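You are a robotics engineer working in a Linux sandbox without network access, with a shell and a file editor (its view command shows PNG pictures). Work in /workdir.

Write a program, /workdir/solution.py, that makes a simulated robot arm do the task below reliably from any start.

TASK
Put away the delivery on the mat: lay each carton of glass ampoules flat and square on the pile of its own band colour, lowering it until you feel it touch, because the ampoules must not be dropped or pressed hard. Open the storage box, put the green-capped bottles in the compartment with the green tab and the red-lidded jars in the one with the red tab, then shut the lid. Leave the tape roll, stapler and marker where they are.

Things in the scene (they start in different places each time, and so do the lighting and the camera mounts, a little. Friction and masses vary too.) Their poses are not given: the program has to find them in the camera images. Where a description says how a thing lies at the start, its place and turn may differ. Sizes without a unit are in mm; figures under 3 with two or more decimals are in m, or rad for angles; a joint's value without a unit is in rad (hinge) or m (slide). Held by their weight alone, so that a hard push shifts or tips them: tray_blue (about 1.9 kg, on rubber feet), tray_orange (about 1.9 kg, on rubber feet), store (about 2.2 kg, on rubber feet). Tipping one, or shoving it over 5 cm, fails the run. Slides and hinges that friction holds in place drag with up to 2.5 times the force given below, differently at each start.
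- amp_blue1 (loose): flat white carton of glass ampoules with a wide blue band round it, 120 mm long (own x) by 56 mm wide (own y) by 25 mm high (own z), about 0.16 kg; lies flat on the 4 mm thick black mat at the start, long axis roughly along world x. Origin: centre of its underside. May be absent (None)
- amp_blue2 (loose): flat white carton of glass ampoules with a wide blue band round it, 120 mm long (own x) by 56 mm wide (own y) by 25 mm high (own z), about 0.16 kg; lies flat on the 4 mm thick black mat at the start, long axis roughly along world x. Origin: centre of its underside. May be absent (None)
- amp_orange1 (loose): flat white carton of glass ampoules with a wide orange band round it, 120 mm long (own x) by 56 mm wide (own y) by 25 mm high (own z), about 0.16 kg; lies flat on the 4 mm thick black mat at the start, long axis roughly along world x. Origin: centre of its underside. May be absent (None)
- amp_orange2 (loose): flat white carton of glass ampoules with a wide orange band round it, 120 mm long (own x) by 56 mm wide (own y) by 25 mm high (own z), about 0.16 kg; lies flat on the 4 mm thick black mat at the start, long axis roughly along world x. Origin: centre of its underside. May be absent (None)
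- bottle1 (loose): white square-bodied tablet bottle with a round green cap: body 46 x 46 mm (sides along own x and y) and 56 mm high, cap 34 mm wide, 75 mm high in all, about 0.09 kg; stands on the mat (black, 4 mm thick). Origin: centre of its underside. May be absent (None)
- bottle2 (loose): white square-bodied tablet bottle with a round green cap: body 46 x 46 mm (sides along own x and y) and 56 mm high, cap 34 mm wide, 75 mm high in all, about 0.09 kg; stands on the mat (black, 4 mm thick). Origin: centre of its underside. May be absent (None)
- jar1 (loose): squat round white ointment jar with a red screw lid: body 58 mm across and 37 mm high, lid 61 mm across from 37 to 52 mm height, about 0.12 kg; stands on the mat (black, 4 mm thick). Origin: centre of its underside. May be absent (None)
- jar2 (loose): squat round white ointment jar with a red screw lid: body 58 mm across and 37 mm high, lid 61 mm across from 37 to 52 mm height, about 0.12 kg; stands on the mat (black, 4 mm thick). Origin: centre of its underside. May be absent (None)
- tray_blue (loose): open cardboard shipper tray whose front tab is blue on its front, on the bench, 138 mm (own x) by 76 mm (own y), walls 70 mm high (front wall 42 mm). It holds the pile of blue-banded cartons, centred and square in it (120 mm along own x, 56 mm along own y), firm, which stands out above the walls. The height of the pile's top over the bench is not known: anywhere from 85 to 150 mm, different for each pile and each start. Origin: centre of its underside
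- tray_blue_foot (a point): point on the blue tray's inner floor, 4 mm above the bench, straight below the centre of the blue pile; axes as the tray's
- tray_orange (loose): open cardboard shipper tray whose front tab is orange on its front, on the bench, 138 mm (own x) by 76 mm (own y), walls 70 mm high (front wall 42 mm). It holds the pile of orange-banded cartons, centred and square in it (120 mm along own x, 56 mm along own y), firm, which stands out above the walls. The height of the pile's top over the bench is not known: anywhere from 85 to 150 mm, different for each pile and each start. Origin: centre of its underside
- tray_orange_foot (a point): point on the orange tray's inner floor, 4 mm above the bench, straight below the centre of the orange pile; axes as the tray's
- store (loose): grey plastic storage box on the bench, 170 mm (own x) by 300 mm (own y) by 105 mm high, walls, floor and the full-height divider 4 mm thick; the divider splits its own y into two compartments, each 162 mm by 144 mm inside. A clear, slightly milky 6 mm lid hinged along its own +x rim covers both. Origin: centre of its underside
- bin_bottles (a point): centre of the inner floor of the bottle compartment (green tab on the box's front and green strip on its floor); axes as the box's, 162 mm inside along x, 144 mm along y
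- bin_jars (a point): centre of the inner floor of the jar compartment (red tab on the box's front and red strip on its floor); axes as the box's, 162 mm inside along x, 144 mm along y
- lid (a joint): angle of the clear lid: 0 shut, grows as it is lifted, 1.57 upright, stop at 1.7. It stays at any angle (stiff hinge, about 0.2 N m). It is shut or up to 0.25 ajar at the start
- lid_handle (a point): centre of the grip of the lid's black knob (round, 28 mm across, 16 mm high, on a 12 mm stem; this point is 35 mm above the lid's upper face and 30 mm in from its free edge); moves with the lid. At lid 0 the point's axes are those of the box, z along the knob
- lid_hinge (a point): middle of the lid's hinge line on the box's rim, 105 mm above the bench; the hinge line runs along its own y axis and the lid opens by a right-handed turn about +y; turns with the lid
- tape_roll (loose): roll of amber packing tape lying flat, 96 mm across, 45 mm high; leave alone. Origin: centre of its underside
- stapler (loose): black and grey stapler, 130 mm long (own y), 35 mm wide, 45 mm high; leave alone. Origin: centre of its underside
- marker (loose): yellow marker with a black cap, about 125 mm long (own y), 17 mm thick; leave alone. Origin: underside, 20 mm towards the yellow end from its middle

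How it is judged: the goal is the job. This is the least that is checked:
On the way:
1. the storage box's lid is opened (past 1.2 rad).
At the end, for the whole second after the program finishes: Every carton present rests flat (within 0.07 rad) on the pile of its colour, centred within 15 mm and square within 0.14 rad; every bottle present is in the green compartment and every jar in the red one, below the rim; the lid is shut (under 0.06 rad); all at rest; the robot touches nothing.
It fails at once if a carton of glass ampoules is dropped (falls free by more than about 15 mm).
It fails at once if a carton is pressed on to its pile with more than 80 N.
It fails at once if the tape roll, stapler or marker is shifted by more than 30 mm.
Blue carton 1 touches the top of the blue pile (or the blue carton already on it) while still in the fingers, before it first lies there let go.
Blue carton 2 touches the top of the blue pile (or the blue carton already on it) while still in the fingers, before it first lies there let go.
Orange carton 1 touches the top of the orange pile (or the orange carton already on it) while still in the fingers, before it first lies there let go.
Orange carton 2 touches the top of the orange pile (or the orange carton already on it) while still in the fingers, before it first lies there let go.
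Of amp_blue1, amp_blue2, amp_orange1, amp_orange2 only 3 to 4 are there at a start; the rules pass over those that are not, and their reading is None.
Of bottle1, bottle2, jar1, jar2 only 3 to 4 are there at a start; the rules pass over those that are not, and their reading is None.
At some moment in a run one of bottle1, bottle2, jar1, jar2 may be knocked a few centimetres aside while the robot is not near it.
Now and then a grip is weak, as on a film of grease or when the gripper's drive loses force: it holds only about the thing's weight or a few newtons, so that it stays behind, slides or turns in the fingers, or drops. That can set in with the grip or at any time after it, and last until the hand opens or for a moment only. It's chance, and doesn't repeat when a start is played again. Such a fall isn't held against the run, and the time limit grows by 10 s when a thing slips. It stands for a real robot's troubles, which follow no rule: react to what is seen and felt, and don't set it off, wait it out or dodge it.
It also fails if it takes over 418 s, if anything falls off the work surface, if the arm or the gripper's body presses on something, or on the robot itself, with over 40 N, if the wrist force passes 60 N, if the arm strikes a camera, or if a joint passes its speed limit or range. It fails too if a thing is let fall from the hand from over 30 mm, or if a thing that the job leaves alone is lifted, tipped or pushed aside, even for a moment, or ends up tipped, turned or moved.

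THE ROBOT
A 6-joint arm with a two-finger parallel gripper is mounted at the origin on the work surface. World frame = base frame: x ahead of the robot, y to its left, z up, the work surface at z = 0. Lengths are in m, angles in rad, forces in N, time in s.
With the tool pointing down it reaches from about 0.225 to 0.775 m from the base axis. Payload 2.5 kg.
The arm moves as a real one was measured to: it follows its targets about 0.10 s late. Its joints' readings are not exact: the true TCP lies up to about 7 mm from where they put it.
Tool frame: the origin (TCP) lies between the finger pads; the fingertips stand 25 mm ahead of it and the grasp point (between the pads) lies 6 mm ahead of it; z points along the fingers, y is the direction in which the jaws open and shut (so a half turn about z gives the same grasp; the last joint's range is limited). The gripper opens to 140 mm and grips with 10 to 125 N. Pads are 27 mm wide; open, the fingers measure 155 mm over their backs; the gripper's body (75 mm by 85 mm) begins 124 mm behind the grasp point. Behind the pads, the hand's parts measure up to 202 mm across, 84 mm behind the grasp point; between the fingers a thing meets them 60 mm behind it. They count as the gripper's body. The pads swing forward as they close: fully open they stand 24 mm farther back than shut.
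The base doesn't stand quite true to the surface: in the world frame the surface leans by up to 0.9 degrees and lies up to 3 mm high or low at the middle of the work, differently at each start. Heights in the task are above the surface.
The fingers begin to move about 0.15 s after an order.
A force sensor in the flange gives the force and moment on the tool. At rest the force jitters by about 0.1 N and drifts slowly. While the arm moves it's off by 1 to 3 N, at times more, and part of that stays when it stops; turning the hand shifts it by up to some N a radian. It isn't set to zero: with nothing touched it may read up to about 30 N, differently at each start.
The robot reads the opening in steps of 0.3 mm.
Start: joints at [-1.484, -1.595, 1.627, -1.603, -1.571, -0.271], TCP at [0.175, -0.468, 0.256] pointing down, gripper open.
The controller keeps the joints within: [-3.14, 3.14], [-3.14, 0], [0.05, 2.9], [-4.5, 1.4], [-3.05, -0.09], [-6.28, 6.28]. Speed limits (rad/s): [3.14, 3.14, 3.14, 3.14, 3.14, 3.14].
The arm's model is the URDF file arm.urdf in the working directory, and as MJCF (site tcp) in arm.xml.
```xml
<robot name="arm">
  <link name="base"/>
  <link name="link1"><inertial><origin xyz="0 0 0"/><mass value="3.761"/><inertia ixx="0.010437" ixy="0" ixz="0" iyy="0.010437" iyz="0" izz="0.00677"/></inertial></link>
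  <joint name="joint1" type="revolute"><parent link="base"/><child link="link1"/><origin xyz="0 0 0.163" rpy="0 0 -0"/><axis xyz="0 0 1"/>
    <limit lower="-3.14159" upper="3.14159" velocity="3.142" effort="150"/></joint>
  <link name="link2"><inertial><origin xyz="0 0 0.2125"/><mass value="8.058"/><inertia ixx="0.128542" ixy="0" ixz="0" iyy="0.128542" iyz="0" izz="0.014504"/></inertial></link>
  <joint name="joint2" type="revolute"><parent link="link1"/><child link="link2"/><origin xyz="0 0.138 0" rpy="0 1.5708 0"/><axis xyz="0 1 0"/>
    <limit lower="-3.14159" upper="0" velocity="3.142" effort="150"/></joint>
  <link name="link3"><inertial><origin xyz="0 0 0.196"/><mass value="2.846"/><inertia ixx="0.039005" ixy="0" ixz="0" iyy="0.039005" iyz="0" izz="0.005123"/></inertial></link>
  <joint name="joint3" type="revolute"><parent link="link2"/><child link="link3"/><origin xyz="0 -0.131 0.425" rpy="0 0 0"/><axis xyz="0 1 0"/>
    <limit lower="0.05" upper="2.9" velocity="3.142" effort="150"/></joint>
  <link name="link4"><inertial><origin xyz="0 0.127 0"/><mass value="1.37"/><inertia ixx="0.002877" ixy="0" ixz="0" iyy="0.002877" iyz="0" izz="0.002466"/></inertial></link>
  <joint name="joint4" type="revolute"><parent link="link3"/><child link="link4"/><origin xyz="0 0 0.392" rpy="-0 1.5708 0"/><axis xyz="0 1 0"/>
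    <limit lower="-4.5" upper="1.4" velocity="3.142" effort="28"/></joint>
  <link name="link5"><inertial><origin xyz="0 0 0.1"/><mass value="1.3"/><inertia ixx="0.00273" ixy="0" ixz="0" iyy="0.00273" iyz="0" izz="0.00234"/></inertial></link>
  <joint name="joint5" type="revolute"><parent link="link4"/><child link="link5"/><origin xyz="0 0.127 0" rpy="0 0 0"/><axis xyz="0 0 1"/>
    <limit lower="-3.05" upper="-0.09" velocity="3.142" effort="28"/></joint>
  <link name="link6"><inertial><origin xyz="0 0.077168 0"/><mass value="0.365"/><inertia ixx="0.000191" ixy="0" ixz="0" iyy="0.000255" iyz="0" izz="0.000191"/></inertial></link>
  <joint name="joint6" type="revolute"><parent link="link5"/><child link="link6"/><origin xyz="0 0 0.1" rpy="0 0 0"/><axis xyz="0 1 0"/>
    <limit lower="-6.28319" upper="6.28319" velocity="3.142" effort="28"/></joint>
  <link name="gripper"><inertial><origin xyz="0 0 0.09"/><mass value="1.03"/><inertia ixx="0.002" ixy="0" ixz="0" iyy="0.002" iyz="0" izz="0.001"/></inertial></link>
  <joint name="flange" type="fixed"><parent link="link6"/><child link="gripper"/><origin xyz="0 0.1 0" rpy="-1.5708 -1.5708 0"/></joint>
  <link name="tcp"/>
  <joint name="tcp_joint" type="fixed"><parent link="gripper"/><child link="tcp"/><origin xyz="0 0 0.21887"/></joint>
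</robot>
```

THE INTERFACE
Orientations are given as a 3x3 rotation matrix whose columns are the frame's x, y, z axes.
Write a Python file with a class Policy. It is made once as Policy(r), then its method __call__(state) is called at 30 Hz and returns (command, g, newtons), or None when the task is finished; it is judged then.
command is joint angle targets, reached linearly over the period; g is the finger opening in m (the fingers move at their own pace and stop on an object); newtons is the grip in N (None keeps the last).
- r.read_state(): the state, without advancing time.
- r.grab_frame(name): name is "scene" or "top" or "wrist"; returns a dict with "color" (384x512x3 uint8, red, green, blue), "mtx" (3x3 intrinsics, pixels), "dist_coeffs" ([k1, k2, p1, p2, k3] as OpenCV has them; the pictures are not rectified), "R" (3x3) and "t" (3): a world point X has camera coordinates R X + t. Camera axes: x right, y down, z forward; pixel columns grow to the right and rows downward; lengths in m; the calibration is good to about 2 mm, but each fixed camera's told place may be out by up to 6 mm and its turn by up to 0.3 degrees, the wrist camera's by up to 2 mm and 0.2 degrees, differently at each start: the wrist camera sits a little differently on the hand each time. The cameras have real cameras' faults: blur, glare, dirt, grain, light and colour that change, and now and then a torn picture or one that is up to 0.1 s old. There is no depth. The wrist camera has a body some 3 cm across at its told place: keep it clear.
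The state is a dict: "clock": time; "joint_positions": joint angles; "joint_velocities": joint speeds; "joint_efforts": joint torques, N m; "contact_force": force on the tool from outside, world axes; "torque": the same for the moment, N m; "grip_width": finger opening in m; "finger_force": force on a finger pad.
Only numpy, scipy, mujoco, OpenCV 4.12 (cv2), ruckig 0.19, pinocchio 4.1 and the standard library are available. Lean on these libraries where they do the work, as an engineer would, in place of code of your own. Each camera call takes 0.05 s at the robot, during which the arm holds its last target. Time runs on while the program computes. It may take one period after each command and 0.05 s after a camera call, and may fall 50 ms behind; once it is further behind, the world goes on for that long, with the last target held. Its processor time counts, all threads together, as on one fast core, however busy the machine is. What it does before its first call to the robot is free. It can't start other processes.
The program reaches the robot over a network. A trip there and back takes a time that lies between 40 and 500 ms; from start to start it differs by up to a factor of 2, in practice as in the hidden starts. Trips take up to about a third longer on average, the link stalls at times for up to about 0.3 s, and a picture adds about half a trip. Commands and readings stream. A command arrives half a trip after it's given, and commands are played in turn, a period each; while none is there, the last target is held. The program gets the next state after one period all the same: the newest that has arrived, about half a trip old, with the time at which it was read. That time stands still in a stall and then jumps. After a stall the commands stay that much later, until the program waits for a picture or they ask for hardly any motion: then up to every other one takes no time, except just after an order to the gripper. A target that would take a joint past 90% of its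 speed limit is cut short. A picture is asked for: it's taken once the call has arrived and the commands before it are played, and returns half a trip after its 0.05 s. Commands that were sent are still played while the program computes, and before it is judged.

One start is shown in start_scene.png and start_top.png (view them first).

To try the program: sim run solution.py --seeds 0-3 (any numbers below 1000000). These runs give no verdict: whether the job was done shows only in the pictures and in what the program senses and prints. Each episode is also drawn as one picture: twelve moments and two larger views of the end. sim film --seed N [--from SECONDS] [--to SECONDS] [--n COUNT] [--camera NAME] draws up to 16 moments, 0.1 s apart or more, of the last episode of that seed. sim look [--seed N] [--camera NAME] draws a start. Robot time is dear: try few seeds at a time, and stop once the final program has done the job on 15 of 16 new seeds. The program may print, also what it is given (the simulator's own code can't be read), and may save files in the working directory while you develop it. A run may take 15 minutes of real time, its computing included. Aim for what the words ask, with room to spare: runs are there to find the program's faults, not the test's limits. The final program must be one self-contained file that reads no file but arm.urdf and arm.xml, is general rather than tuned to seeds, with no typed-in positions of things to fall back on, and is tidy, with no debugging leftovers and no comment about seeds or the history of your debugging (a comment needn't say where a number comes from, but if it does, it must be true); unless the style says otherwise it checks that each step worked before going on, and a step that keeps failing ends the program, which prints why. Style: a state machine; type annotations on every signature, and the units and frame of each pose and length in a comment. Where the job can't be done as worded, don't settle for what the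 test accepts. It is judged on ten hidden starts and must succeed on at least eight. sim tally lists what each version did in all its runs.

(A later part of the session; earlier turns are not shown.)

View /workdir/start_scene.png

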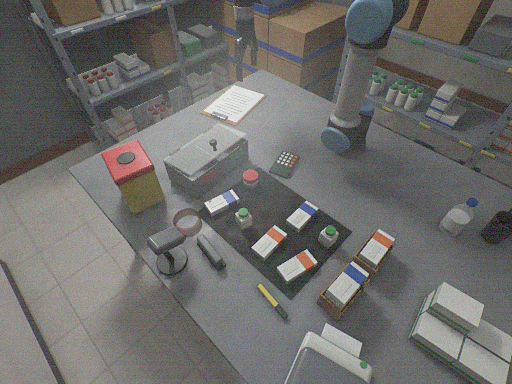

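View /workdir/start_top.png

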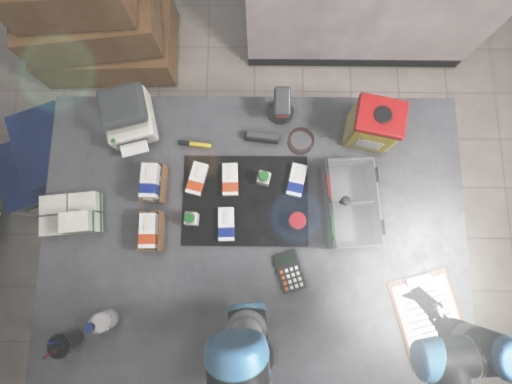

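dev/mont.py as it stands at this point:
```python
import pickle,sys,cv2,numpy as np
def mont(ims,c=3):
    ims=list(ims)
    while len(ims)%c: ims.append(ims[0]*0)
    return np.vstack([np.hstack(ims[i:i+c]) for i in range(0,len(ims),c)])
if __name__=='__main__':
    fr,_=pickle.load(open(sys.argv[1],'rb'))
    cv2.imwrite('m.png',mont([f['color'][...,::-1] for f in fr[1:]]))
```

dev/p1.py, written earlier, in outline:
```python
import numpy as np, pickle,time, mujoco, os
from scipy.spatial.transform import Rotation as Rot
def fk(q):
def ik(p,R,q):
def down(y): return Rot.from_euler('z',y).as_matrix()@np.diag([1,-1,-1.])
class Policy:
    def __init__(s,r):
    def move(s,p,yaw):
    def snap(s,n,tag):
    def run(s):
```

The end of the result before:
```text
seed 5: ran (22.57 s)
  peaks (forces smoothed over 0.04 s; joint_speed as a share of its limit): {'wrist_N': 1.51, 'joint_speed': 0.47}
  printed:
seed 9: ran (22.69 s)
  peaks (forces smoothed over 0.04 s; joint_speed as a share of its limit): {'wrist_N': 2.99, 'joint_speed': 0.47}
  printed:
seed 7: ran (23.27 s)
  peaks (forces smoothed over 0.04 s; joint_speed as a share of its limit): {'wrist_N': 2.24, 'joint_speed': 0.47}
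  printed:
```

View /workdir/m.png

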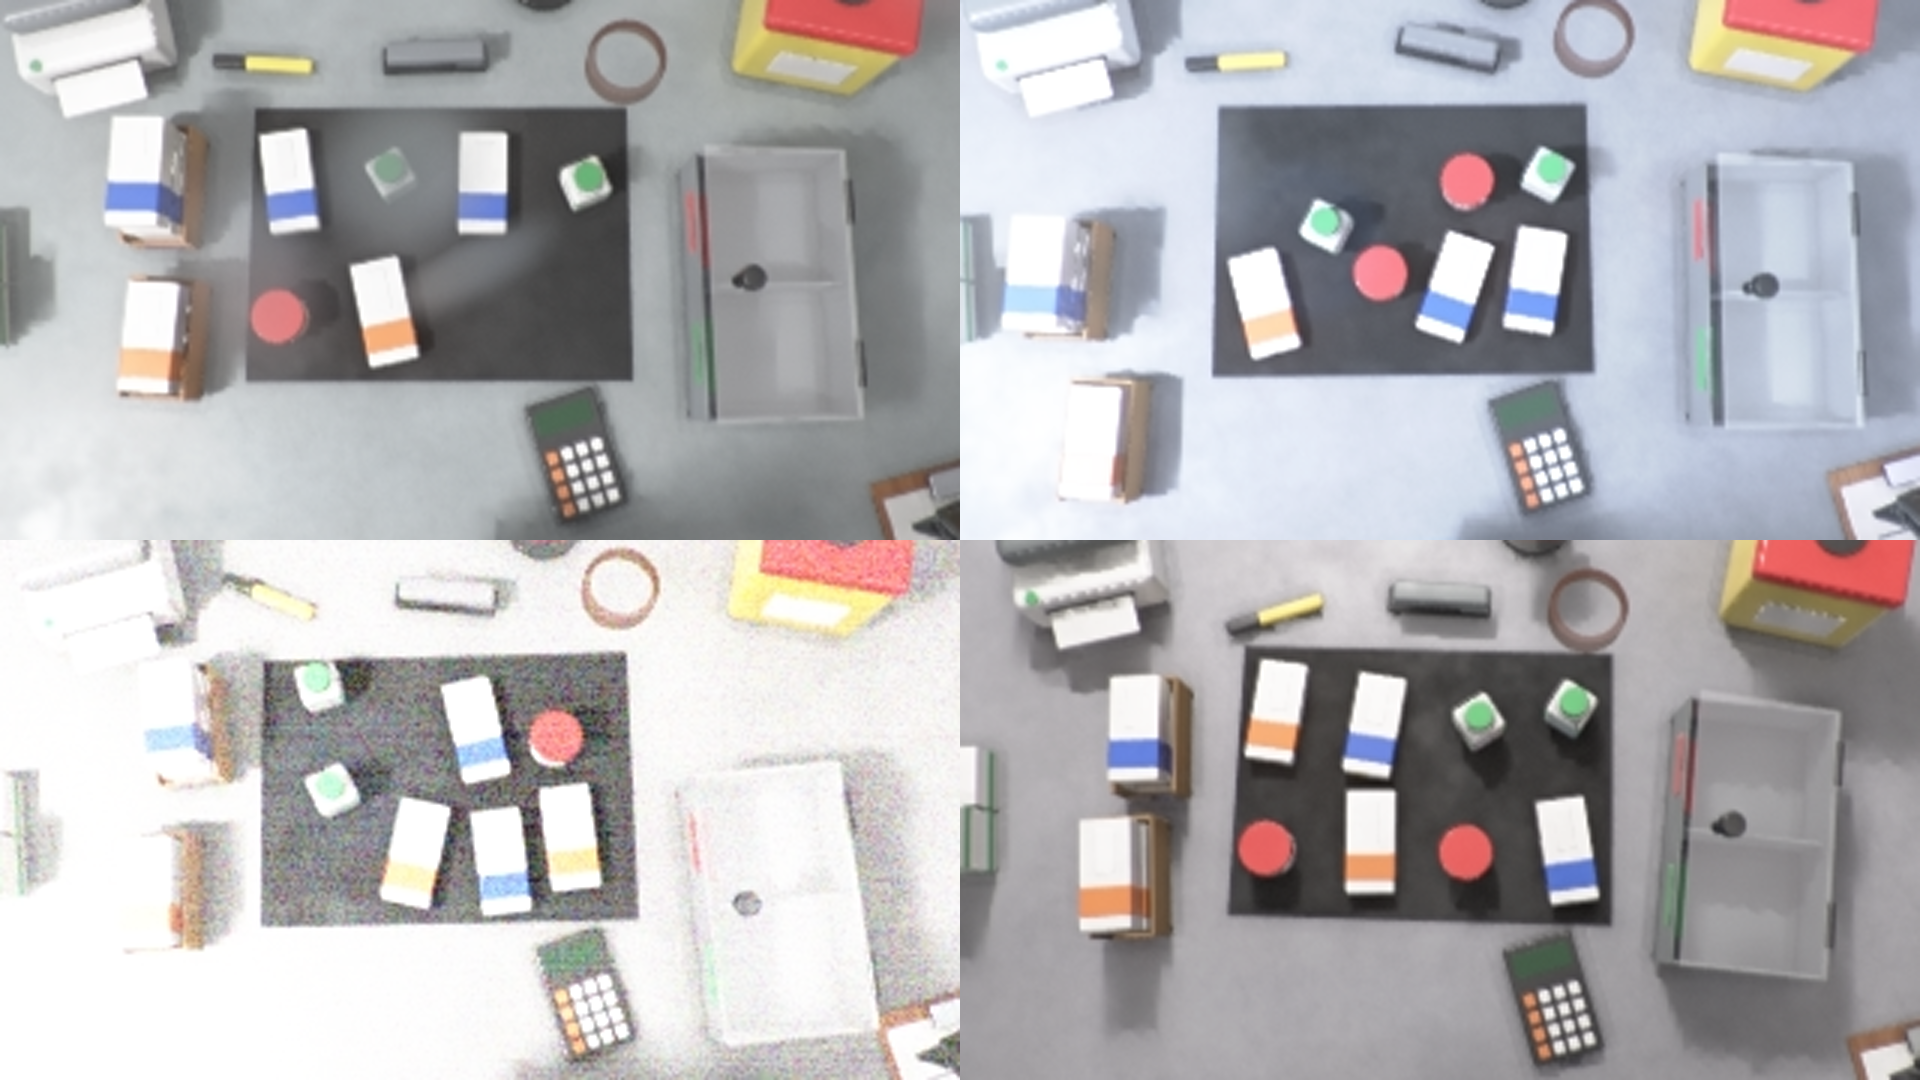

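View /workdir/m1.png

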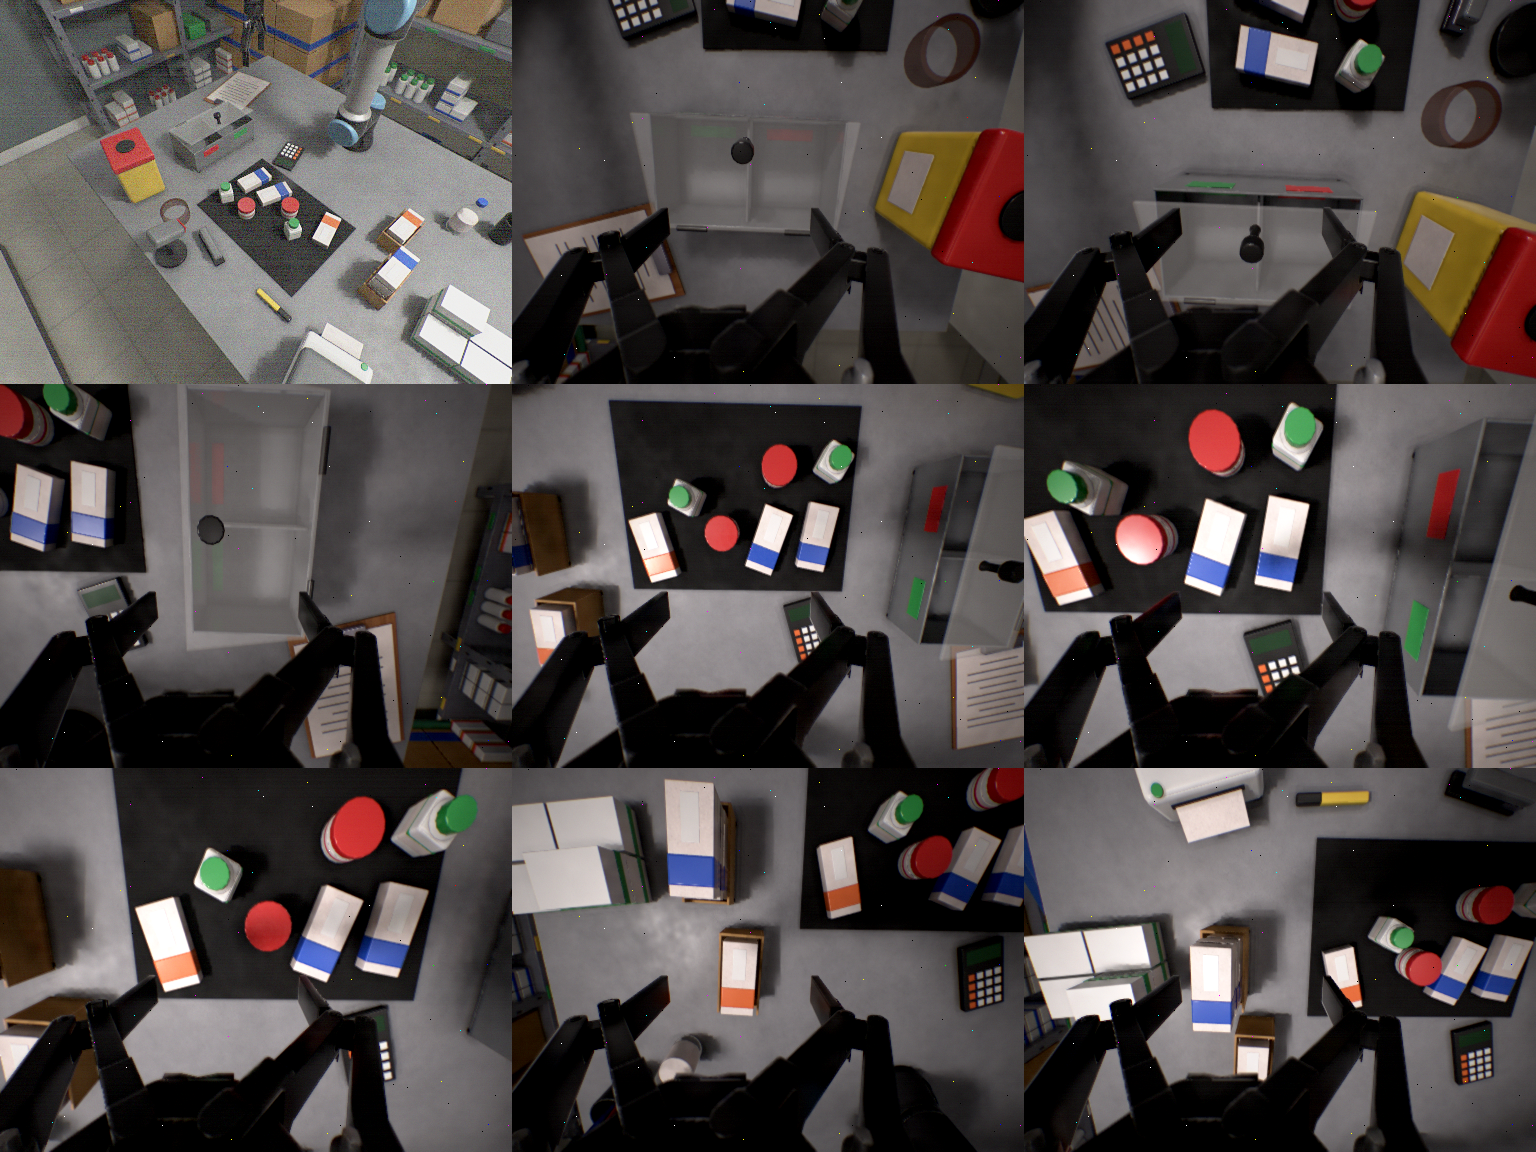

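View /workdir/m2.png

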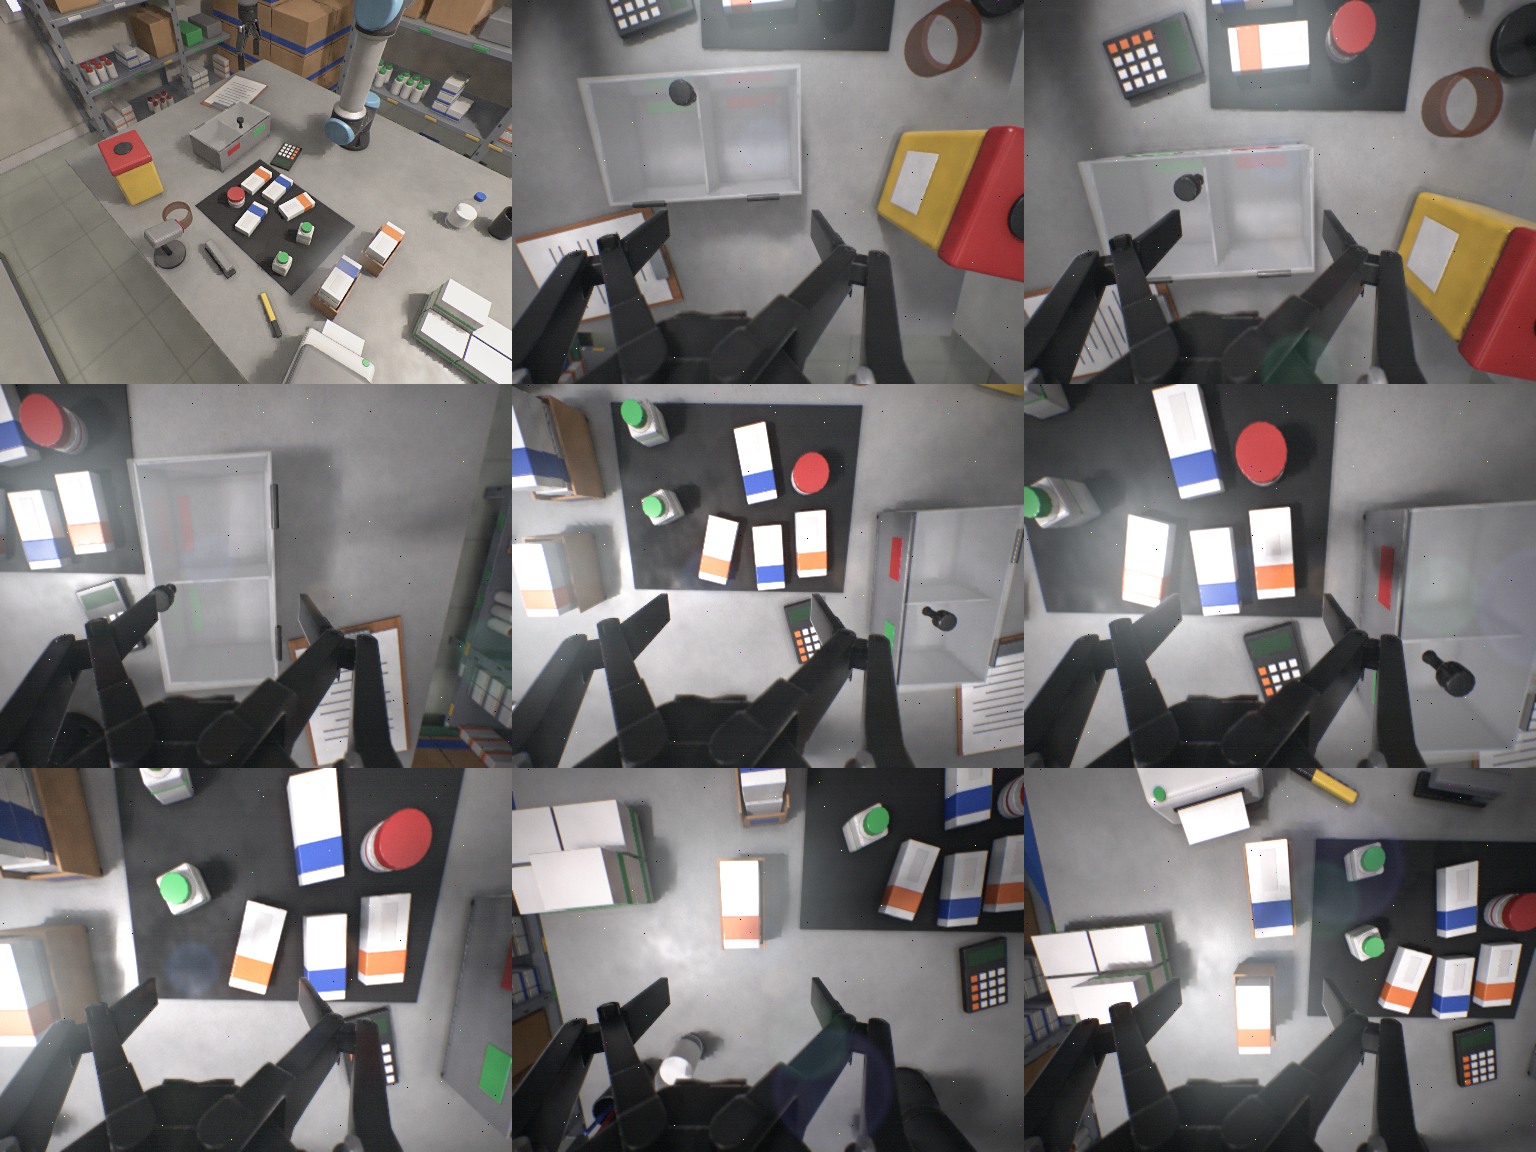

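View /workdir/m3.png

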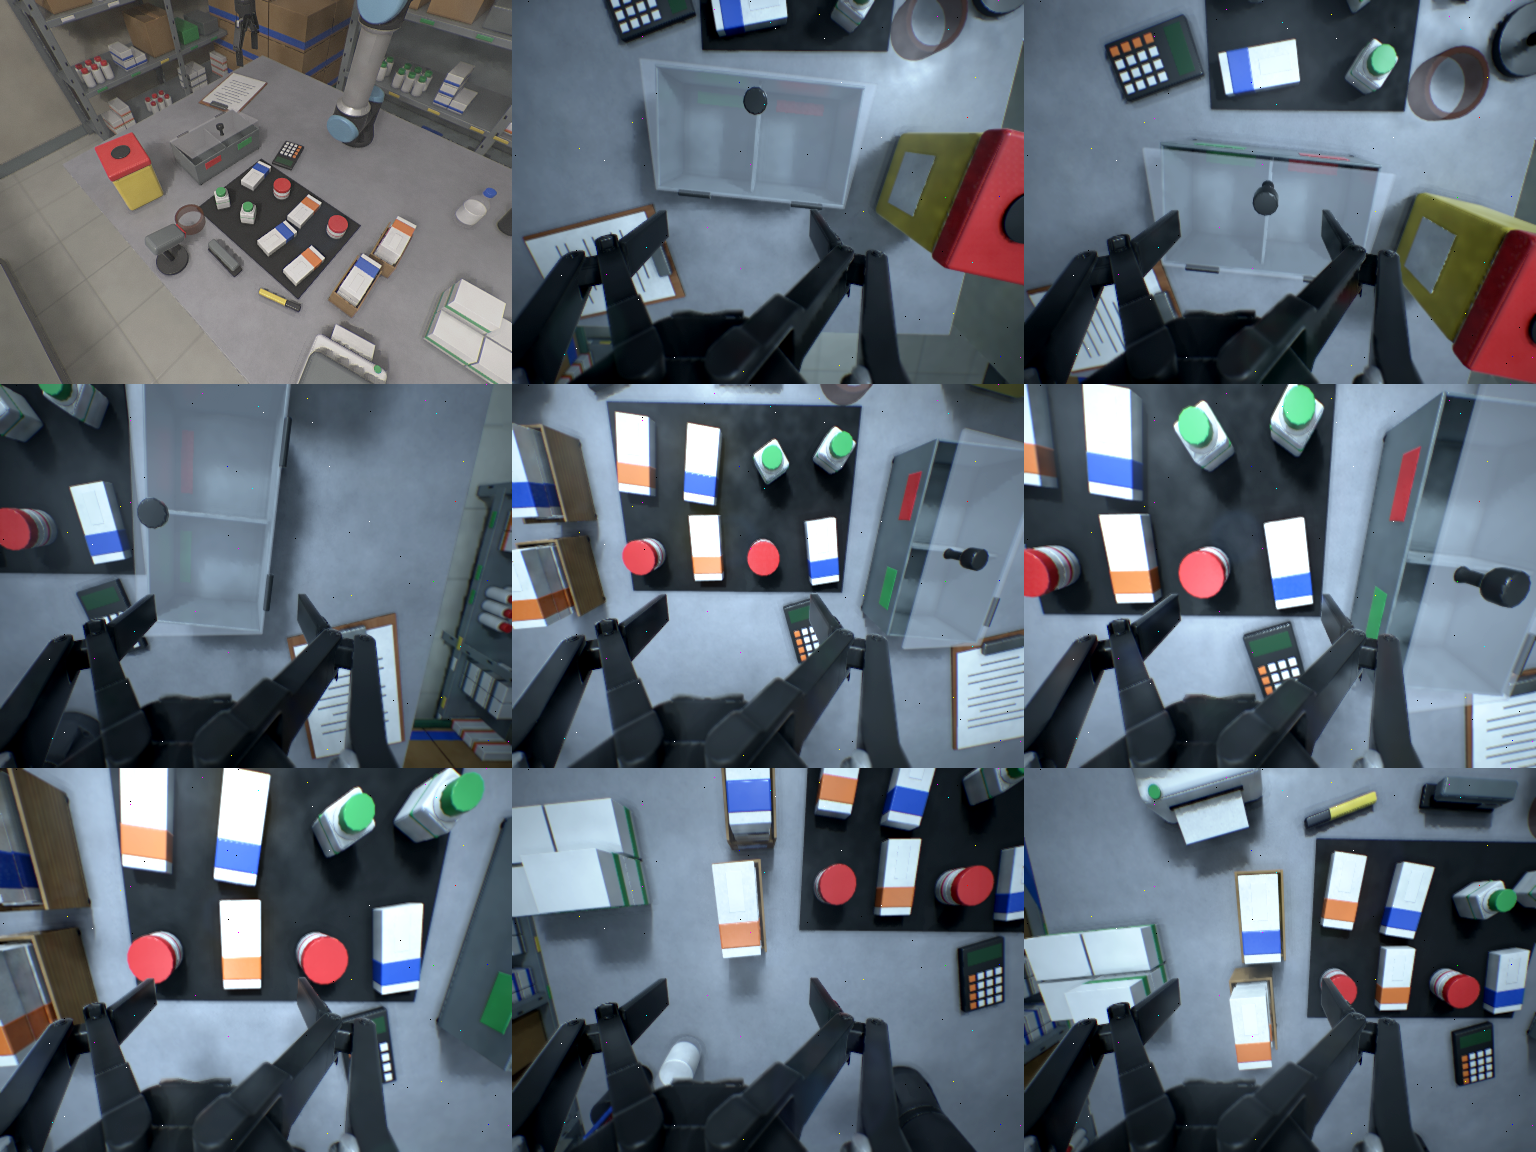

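```bash
cd /workdir; cat > dev/a1.py <<'E'
import pickle,cv2,sys,numpy as np
sys.path.append('dev');from mont import mont
from p1 import fk
np.set_printoptions(precision=4,suppress=True,linewidth=150)
for i in range(4):
  fr,log=pickle.load(open(f'data/s{i}.pkl','rb'))
  print(fr[2]['mtx'].ravel(),fr[2]['dist_coeffs'])
  for f in fr[2::2]:
    p,R=fk(f['st']['joint_positions']); print(R.T@(-f['R'].T@f['t']-p), (R.T@f['R'].T)[:,2], (fk(f['q'])[0]-p)*1000, f['st']['contact_force'],f['st']['clock'])
def bev(f,o,ex,ey,w,h,s=4):
    u,v=np.meshgrid(np.arange(w*s)/s-w/2,np.arange(h*s)/s-h/2)
    X=np.array(o)+u[...,None]*np.array(ex)/1000+v[...,None]*np.array(ey)/1000
    c=X@f['R'].T+f['t']; p=c@f['mtx'].T; p=(p[...,:2]/p[...,2:]).astype('f4')
    return cv2.remap(f['color'],p[...,0],p[...,1],cv2.INTER_CUBIC)[...,::-1]
fr,log=pickle.load(open(f'data/s2.pkl','rb'))
ims=[cv2.resize(fr[k]['color'][...,::-1],None,fx=2,fy=2,interpolation=cv2.INTER_CUBIC) for k in (2,6,7,9)]
cv2.imwrite('m.png',mont(ims,2))
E
python dev/a1.py; python -c "import matplotlib"
```

View /workdir/m.png

```text
[215.232   0.    250.636   0.    230.656 189.58    0.      0.      1.   ] [0. 0. 0. 0. 0.]
[ 0.081   0.0237 -0.199 ] [-0.2423  0.0007  0.9702] [0.0029 0.0058 0.0008] [ -0.1619  -4.0011 -15.6358] 6.725
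[ 0.081   0.0237 -0.199 ] [-0.2423  0.0007  0.9702] [-0.0013  0.0148  0.0005] [ -2.8899   6.0918 -15.0734] 11.3167
[ 0.081   0.0237 -0.199 ] [-0.2423  0.0007  0.9702] [-0.0035 -0.001  -0.001 ] [ -2.2691   6.1021 -15.0819] 16.075
[ 0.081   0.0237 -0.199 ] [-0.2423  0.0007  0.9702] [0.0029 0.0073 0.0035] [ -2.7217   5.6824 -15.3027] 20.3333
[215.232   0.    250.636   0.    230.656 189.58    0.      0.      1.   ] [0. 0. 0. 0. 0.]
[ 0.081   0.0237 -0.199 ] [-0.2423  0.0007  0.9702] [ 0.0035  0.0049 -0.0019] [  2.8328 -16.7054  -1.7712] 6.3417
[ 0.081   0.0237 -0.199 ] [-0.2423  0.0007  0.9702] [-0.0075  0.0006 -0.0065] [  0.7284 -13.3753  -2.3141] 10.7
[ 0.081   0.0237 -0.199 ] [-0.2423  0.0007  0.9702] [0.0044 0.0006 0.0014] [ -0.2459 -13.5278  -1.1969] 15.2083
[ 0.081   0.0237 -0.199 ] [-0.2423  0.0007  0.9702] [0.012  0.0014 0.0152] [  0.3748 -13.7803  -1.954 ] 19.3333
[215.232   0.    250.636   0.    230.656 189.58    0.      0.      1.   ] [0. 0. 0. 0. 0.]
[ 0.081   0.0237 -0.199 ] [-0.2423  0.0007  0.9702] [-0.0016 -0.0006 -0.0066] [-10.3037  -0.7385  -7.4122] 6.4
[ 0.081   0.0237 -0.199 ] [-0.2423  0.0007  0.9702] [-0.0031  0.0057 -0.0001] [-5.7079 -0.032  -6.874 ] 10.7083
[ 0.081   0.0237 -0.199 ] [-0.2423  0.0007  0.9702] [-0.0037 -0.0009 -0.0062] [-6.1779  0.2537 -6.4883] 15.3
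[ 0.081   0.0237 -0.199 ] [-0.2423  0.0007  0.9702] [-0.0021 -0.0001 -0.0036] [-5.6429 -0.6878 -6.6894] 19.375
[215.232   0.    250.636   0.    230.656 189.58    0.      0.      1.   ] [0. 0. 0. 0. 0.]
[ 0.081   0.0237 -0.199 ] [-0.2423  0.0007  0.9702] [-0.0043 -0.0094 -0.0007] [ -2.8931 -10.2093   1.2027] 6.5333
[ 0.081   0.0237 -0.199 ] [-0.2423  0.0007  0.9702] [-0.0024 -0.0002  0.0011] [ 0.2586 -6.5372  0.8841] 11.0083
[ 0.081   0.0237 -0.199 ] [-0.2423  0.0007  0.9702] [-0.0038 -0.0053  0.0088] [-0.2876 -7.7638  0.9195] 15.7333
[ 0.081   0.0237 -0.199 ] [-0.2423  0.0007  0.9702] [-0.0018 -0.0067  0.001 ] [-0.1894 -7.5314 -0.0037] 19.9583
Traceback (most recent call last):
  File "<string>", line 1, in <module>
    import matplotlib
ModuleNotFoundError: No module named 'matplotlib'
```

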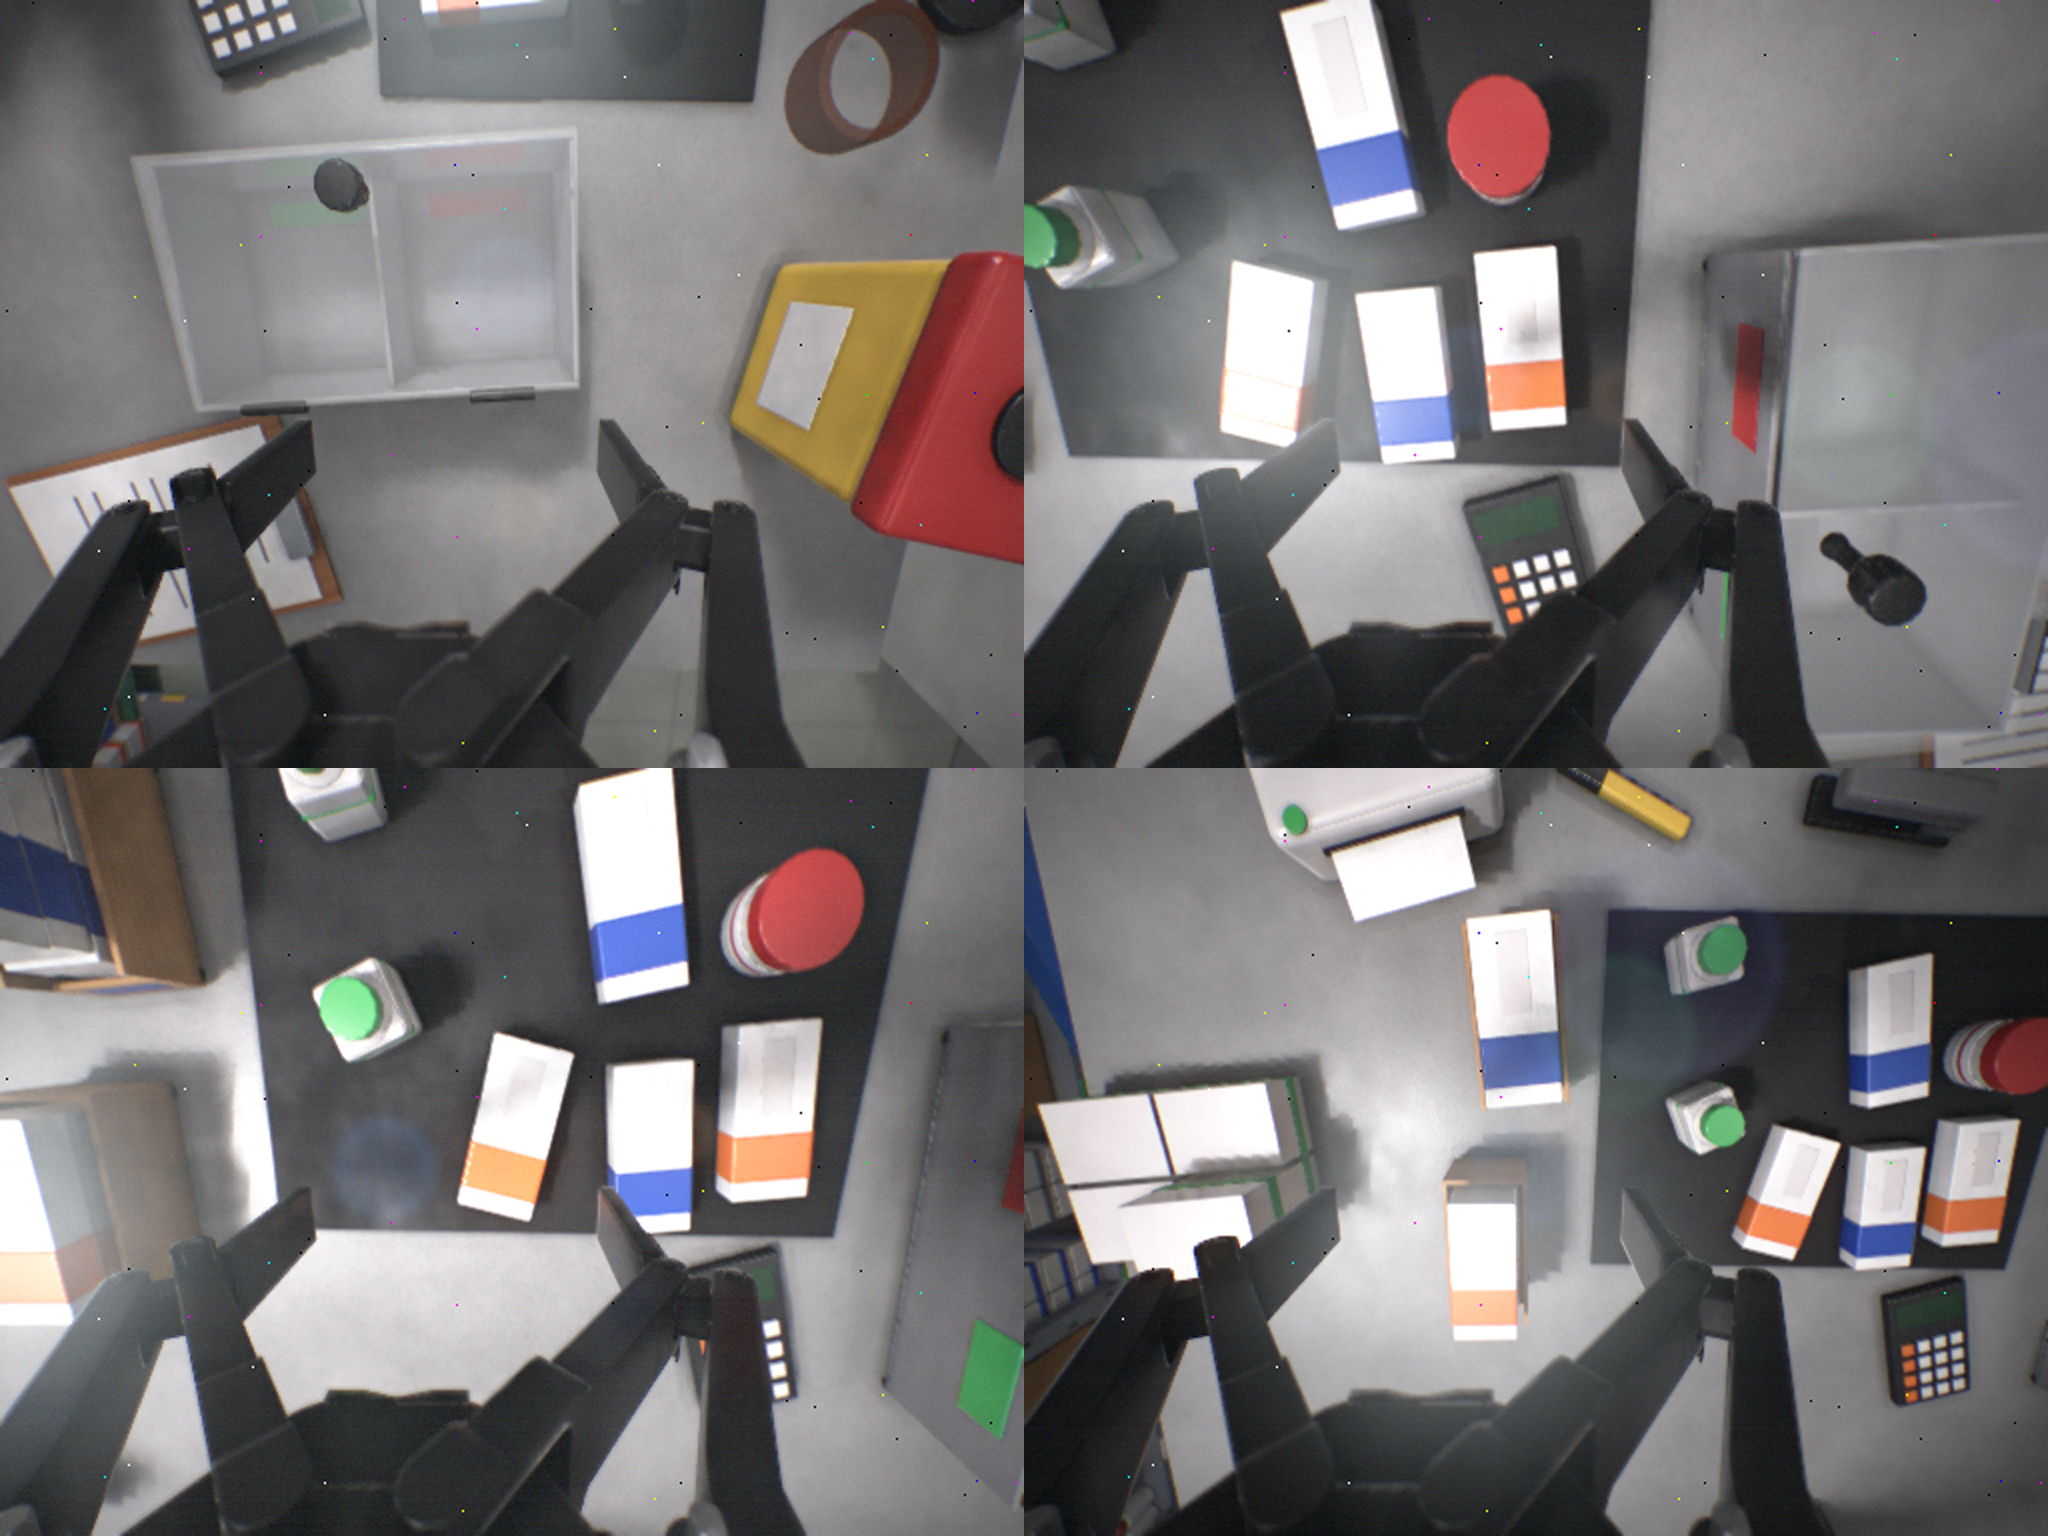

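```bash
cd /workdir; cat > dev/a2.py <<'E'
import pickle,cv2,sys,numpy as np
sys.path.append('dev');from mont import mont
np.set_printoptions(precision=4,suppress=True,linewidth=150)
def bp(f,u,v,z):
    C=-f['R'].T@f['t']; d=f['R'].T@np.linalg.solve(f['mtx'],[u,v,1]); return C+d*(z-C[2])/d[2]
def bev(f,o,ex,ey,w,h,s=3):
    u,v=np.meshgrid(np.arange(w*s)/s-w/2,np.arange(h*s)/s-h/2)
    X=np.array(o)+u[...,None]*np.array(ex)/1000+v[...,None]*np.array(ey)/1000
    c=X@f['R'].T+f['t']; p=c@f['mtx'].T; p=(p[...,:2]/p[...,2:]).astype('f4')
    im=cv2.remap(f['color'],p[...,0],p[...,1],cv2.INTER_CUBIC)[...,::-1].copy()
    for k in range(-w//20*10,w//2,10): im[:(16 if k%50==0 else 6),int((k+w/2)*s)]=(0,255,255)
    for k in range(-h//20*10,h//2,10): im[int((k+h/2)*s),:(16 if k%50==0 else 6)]=(0,255,255)
    return im
fr,log=pickle.load(open(f'data/s2.pkl','rb'))
c=[bp(fr[2],u/2-.25,v/2-.25,.108) for u,v in [(132,157),(577,128),(579,388),(196,411)]]
print(c,[np.linalg.norm(c[i]-c[i-1]) for i in range(4)])
o=np.mean(c,0); ey=c[1]-c[0]+c[2]-c[3]; ey/=np.linalg.norm(ey); ex=np.cross(ey,[0,0,1]); o[2]=0; print(o,ex,ey); ez=np.array([0,0,1.])
cv2.imwrite('m.png',mont([bev(fr[2],o+.108*ez,ey,ex,320,200),bev(fr[2],o+.004*ez,ey,ex,320,200),bev(fr[5],o-.085*ex+.05*ez,ey,-ez,320,200),bev(fr[7],o-.085*ex+.05*ez,ey,-ez,320,200),
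 bev(fr[6],bp(fr[6],248,168,.029),[1,0,0],[0,-1,0],320,200),bev(fr[7],bp(fr[7],175,120,.06),[1,0,0],[0,-1,0],320,200)],2))
E
python dev/a2.py
```

View /workdir/m.png

```text
[array([ 0.2325, -0.2703,  0.108 ]), array([ 0.5464, -0.2528,  0.108 ]), array([ 0.5554, -0.428 ,  0.108 ]), array([ 0.2476, -0.4459,  0.108 ])] [np.float64(0.17629933414452217), np.float64(0.31432316973786145), np.float64(0.1754534604011081), np.float64(0.30837806719893773)]
[ 0.3955 -0.3493  0.    ] [ 0.0568 -0.9984  0.    ] [0.9984 0.0568 0.    ]
```

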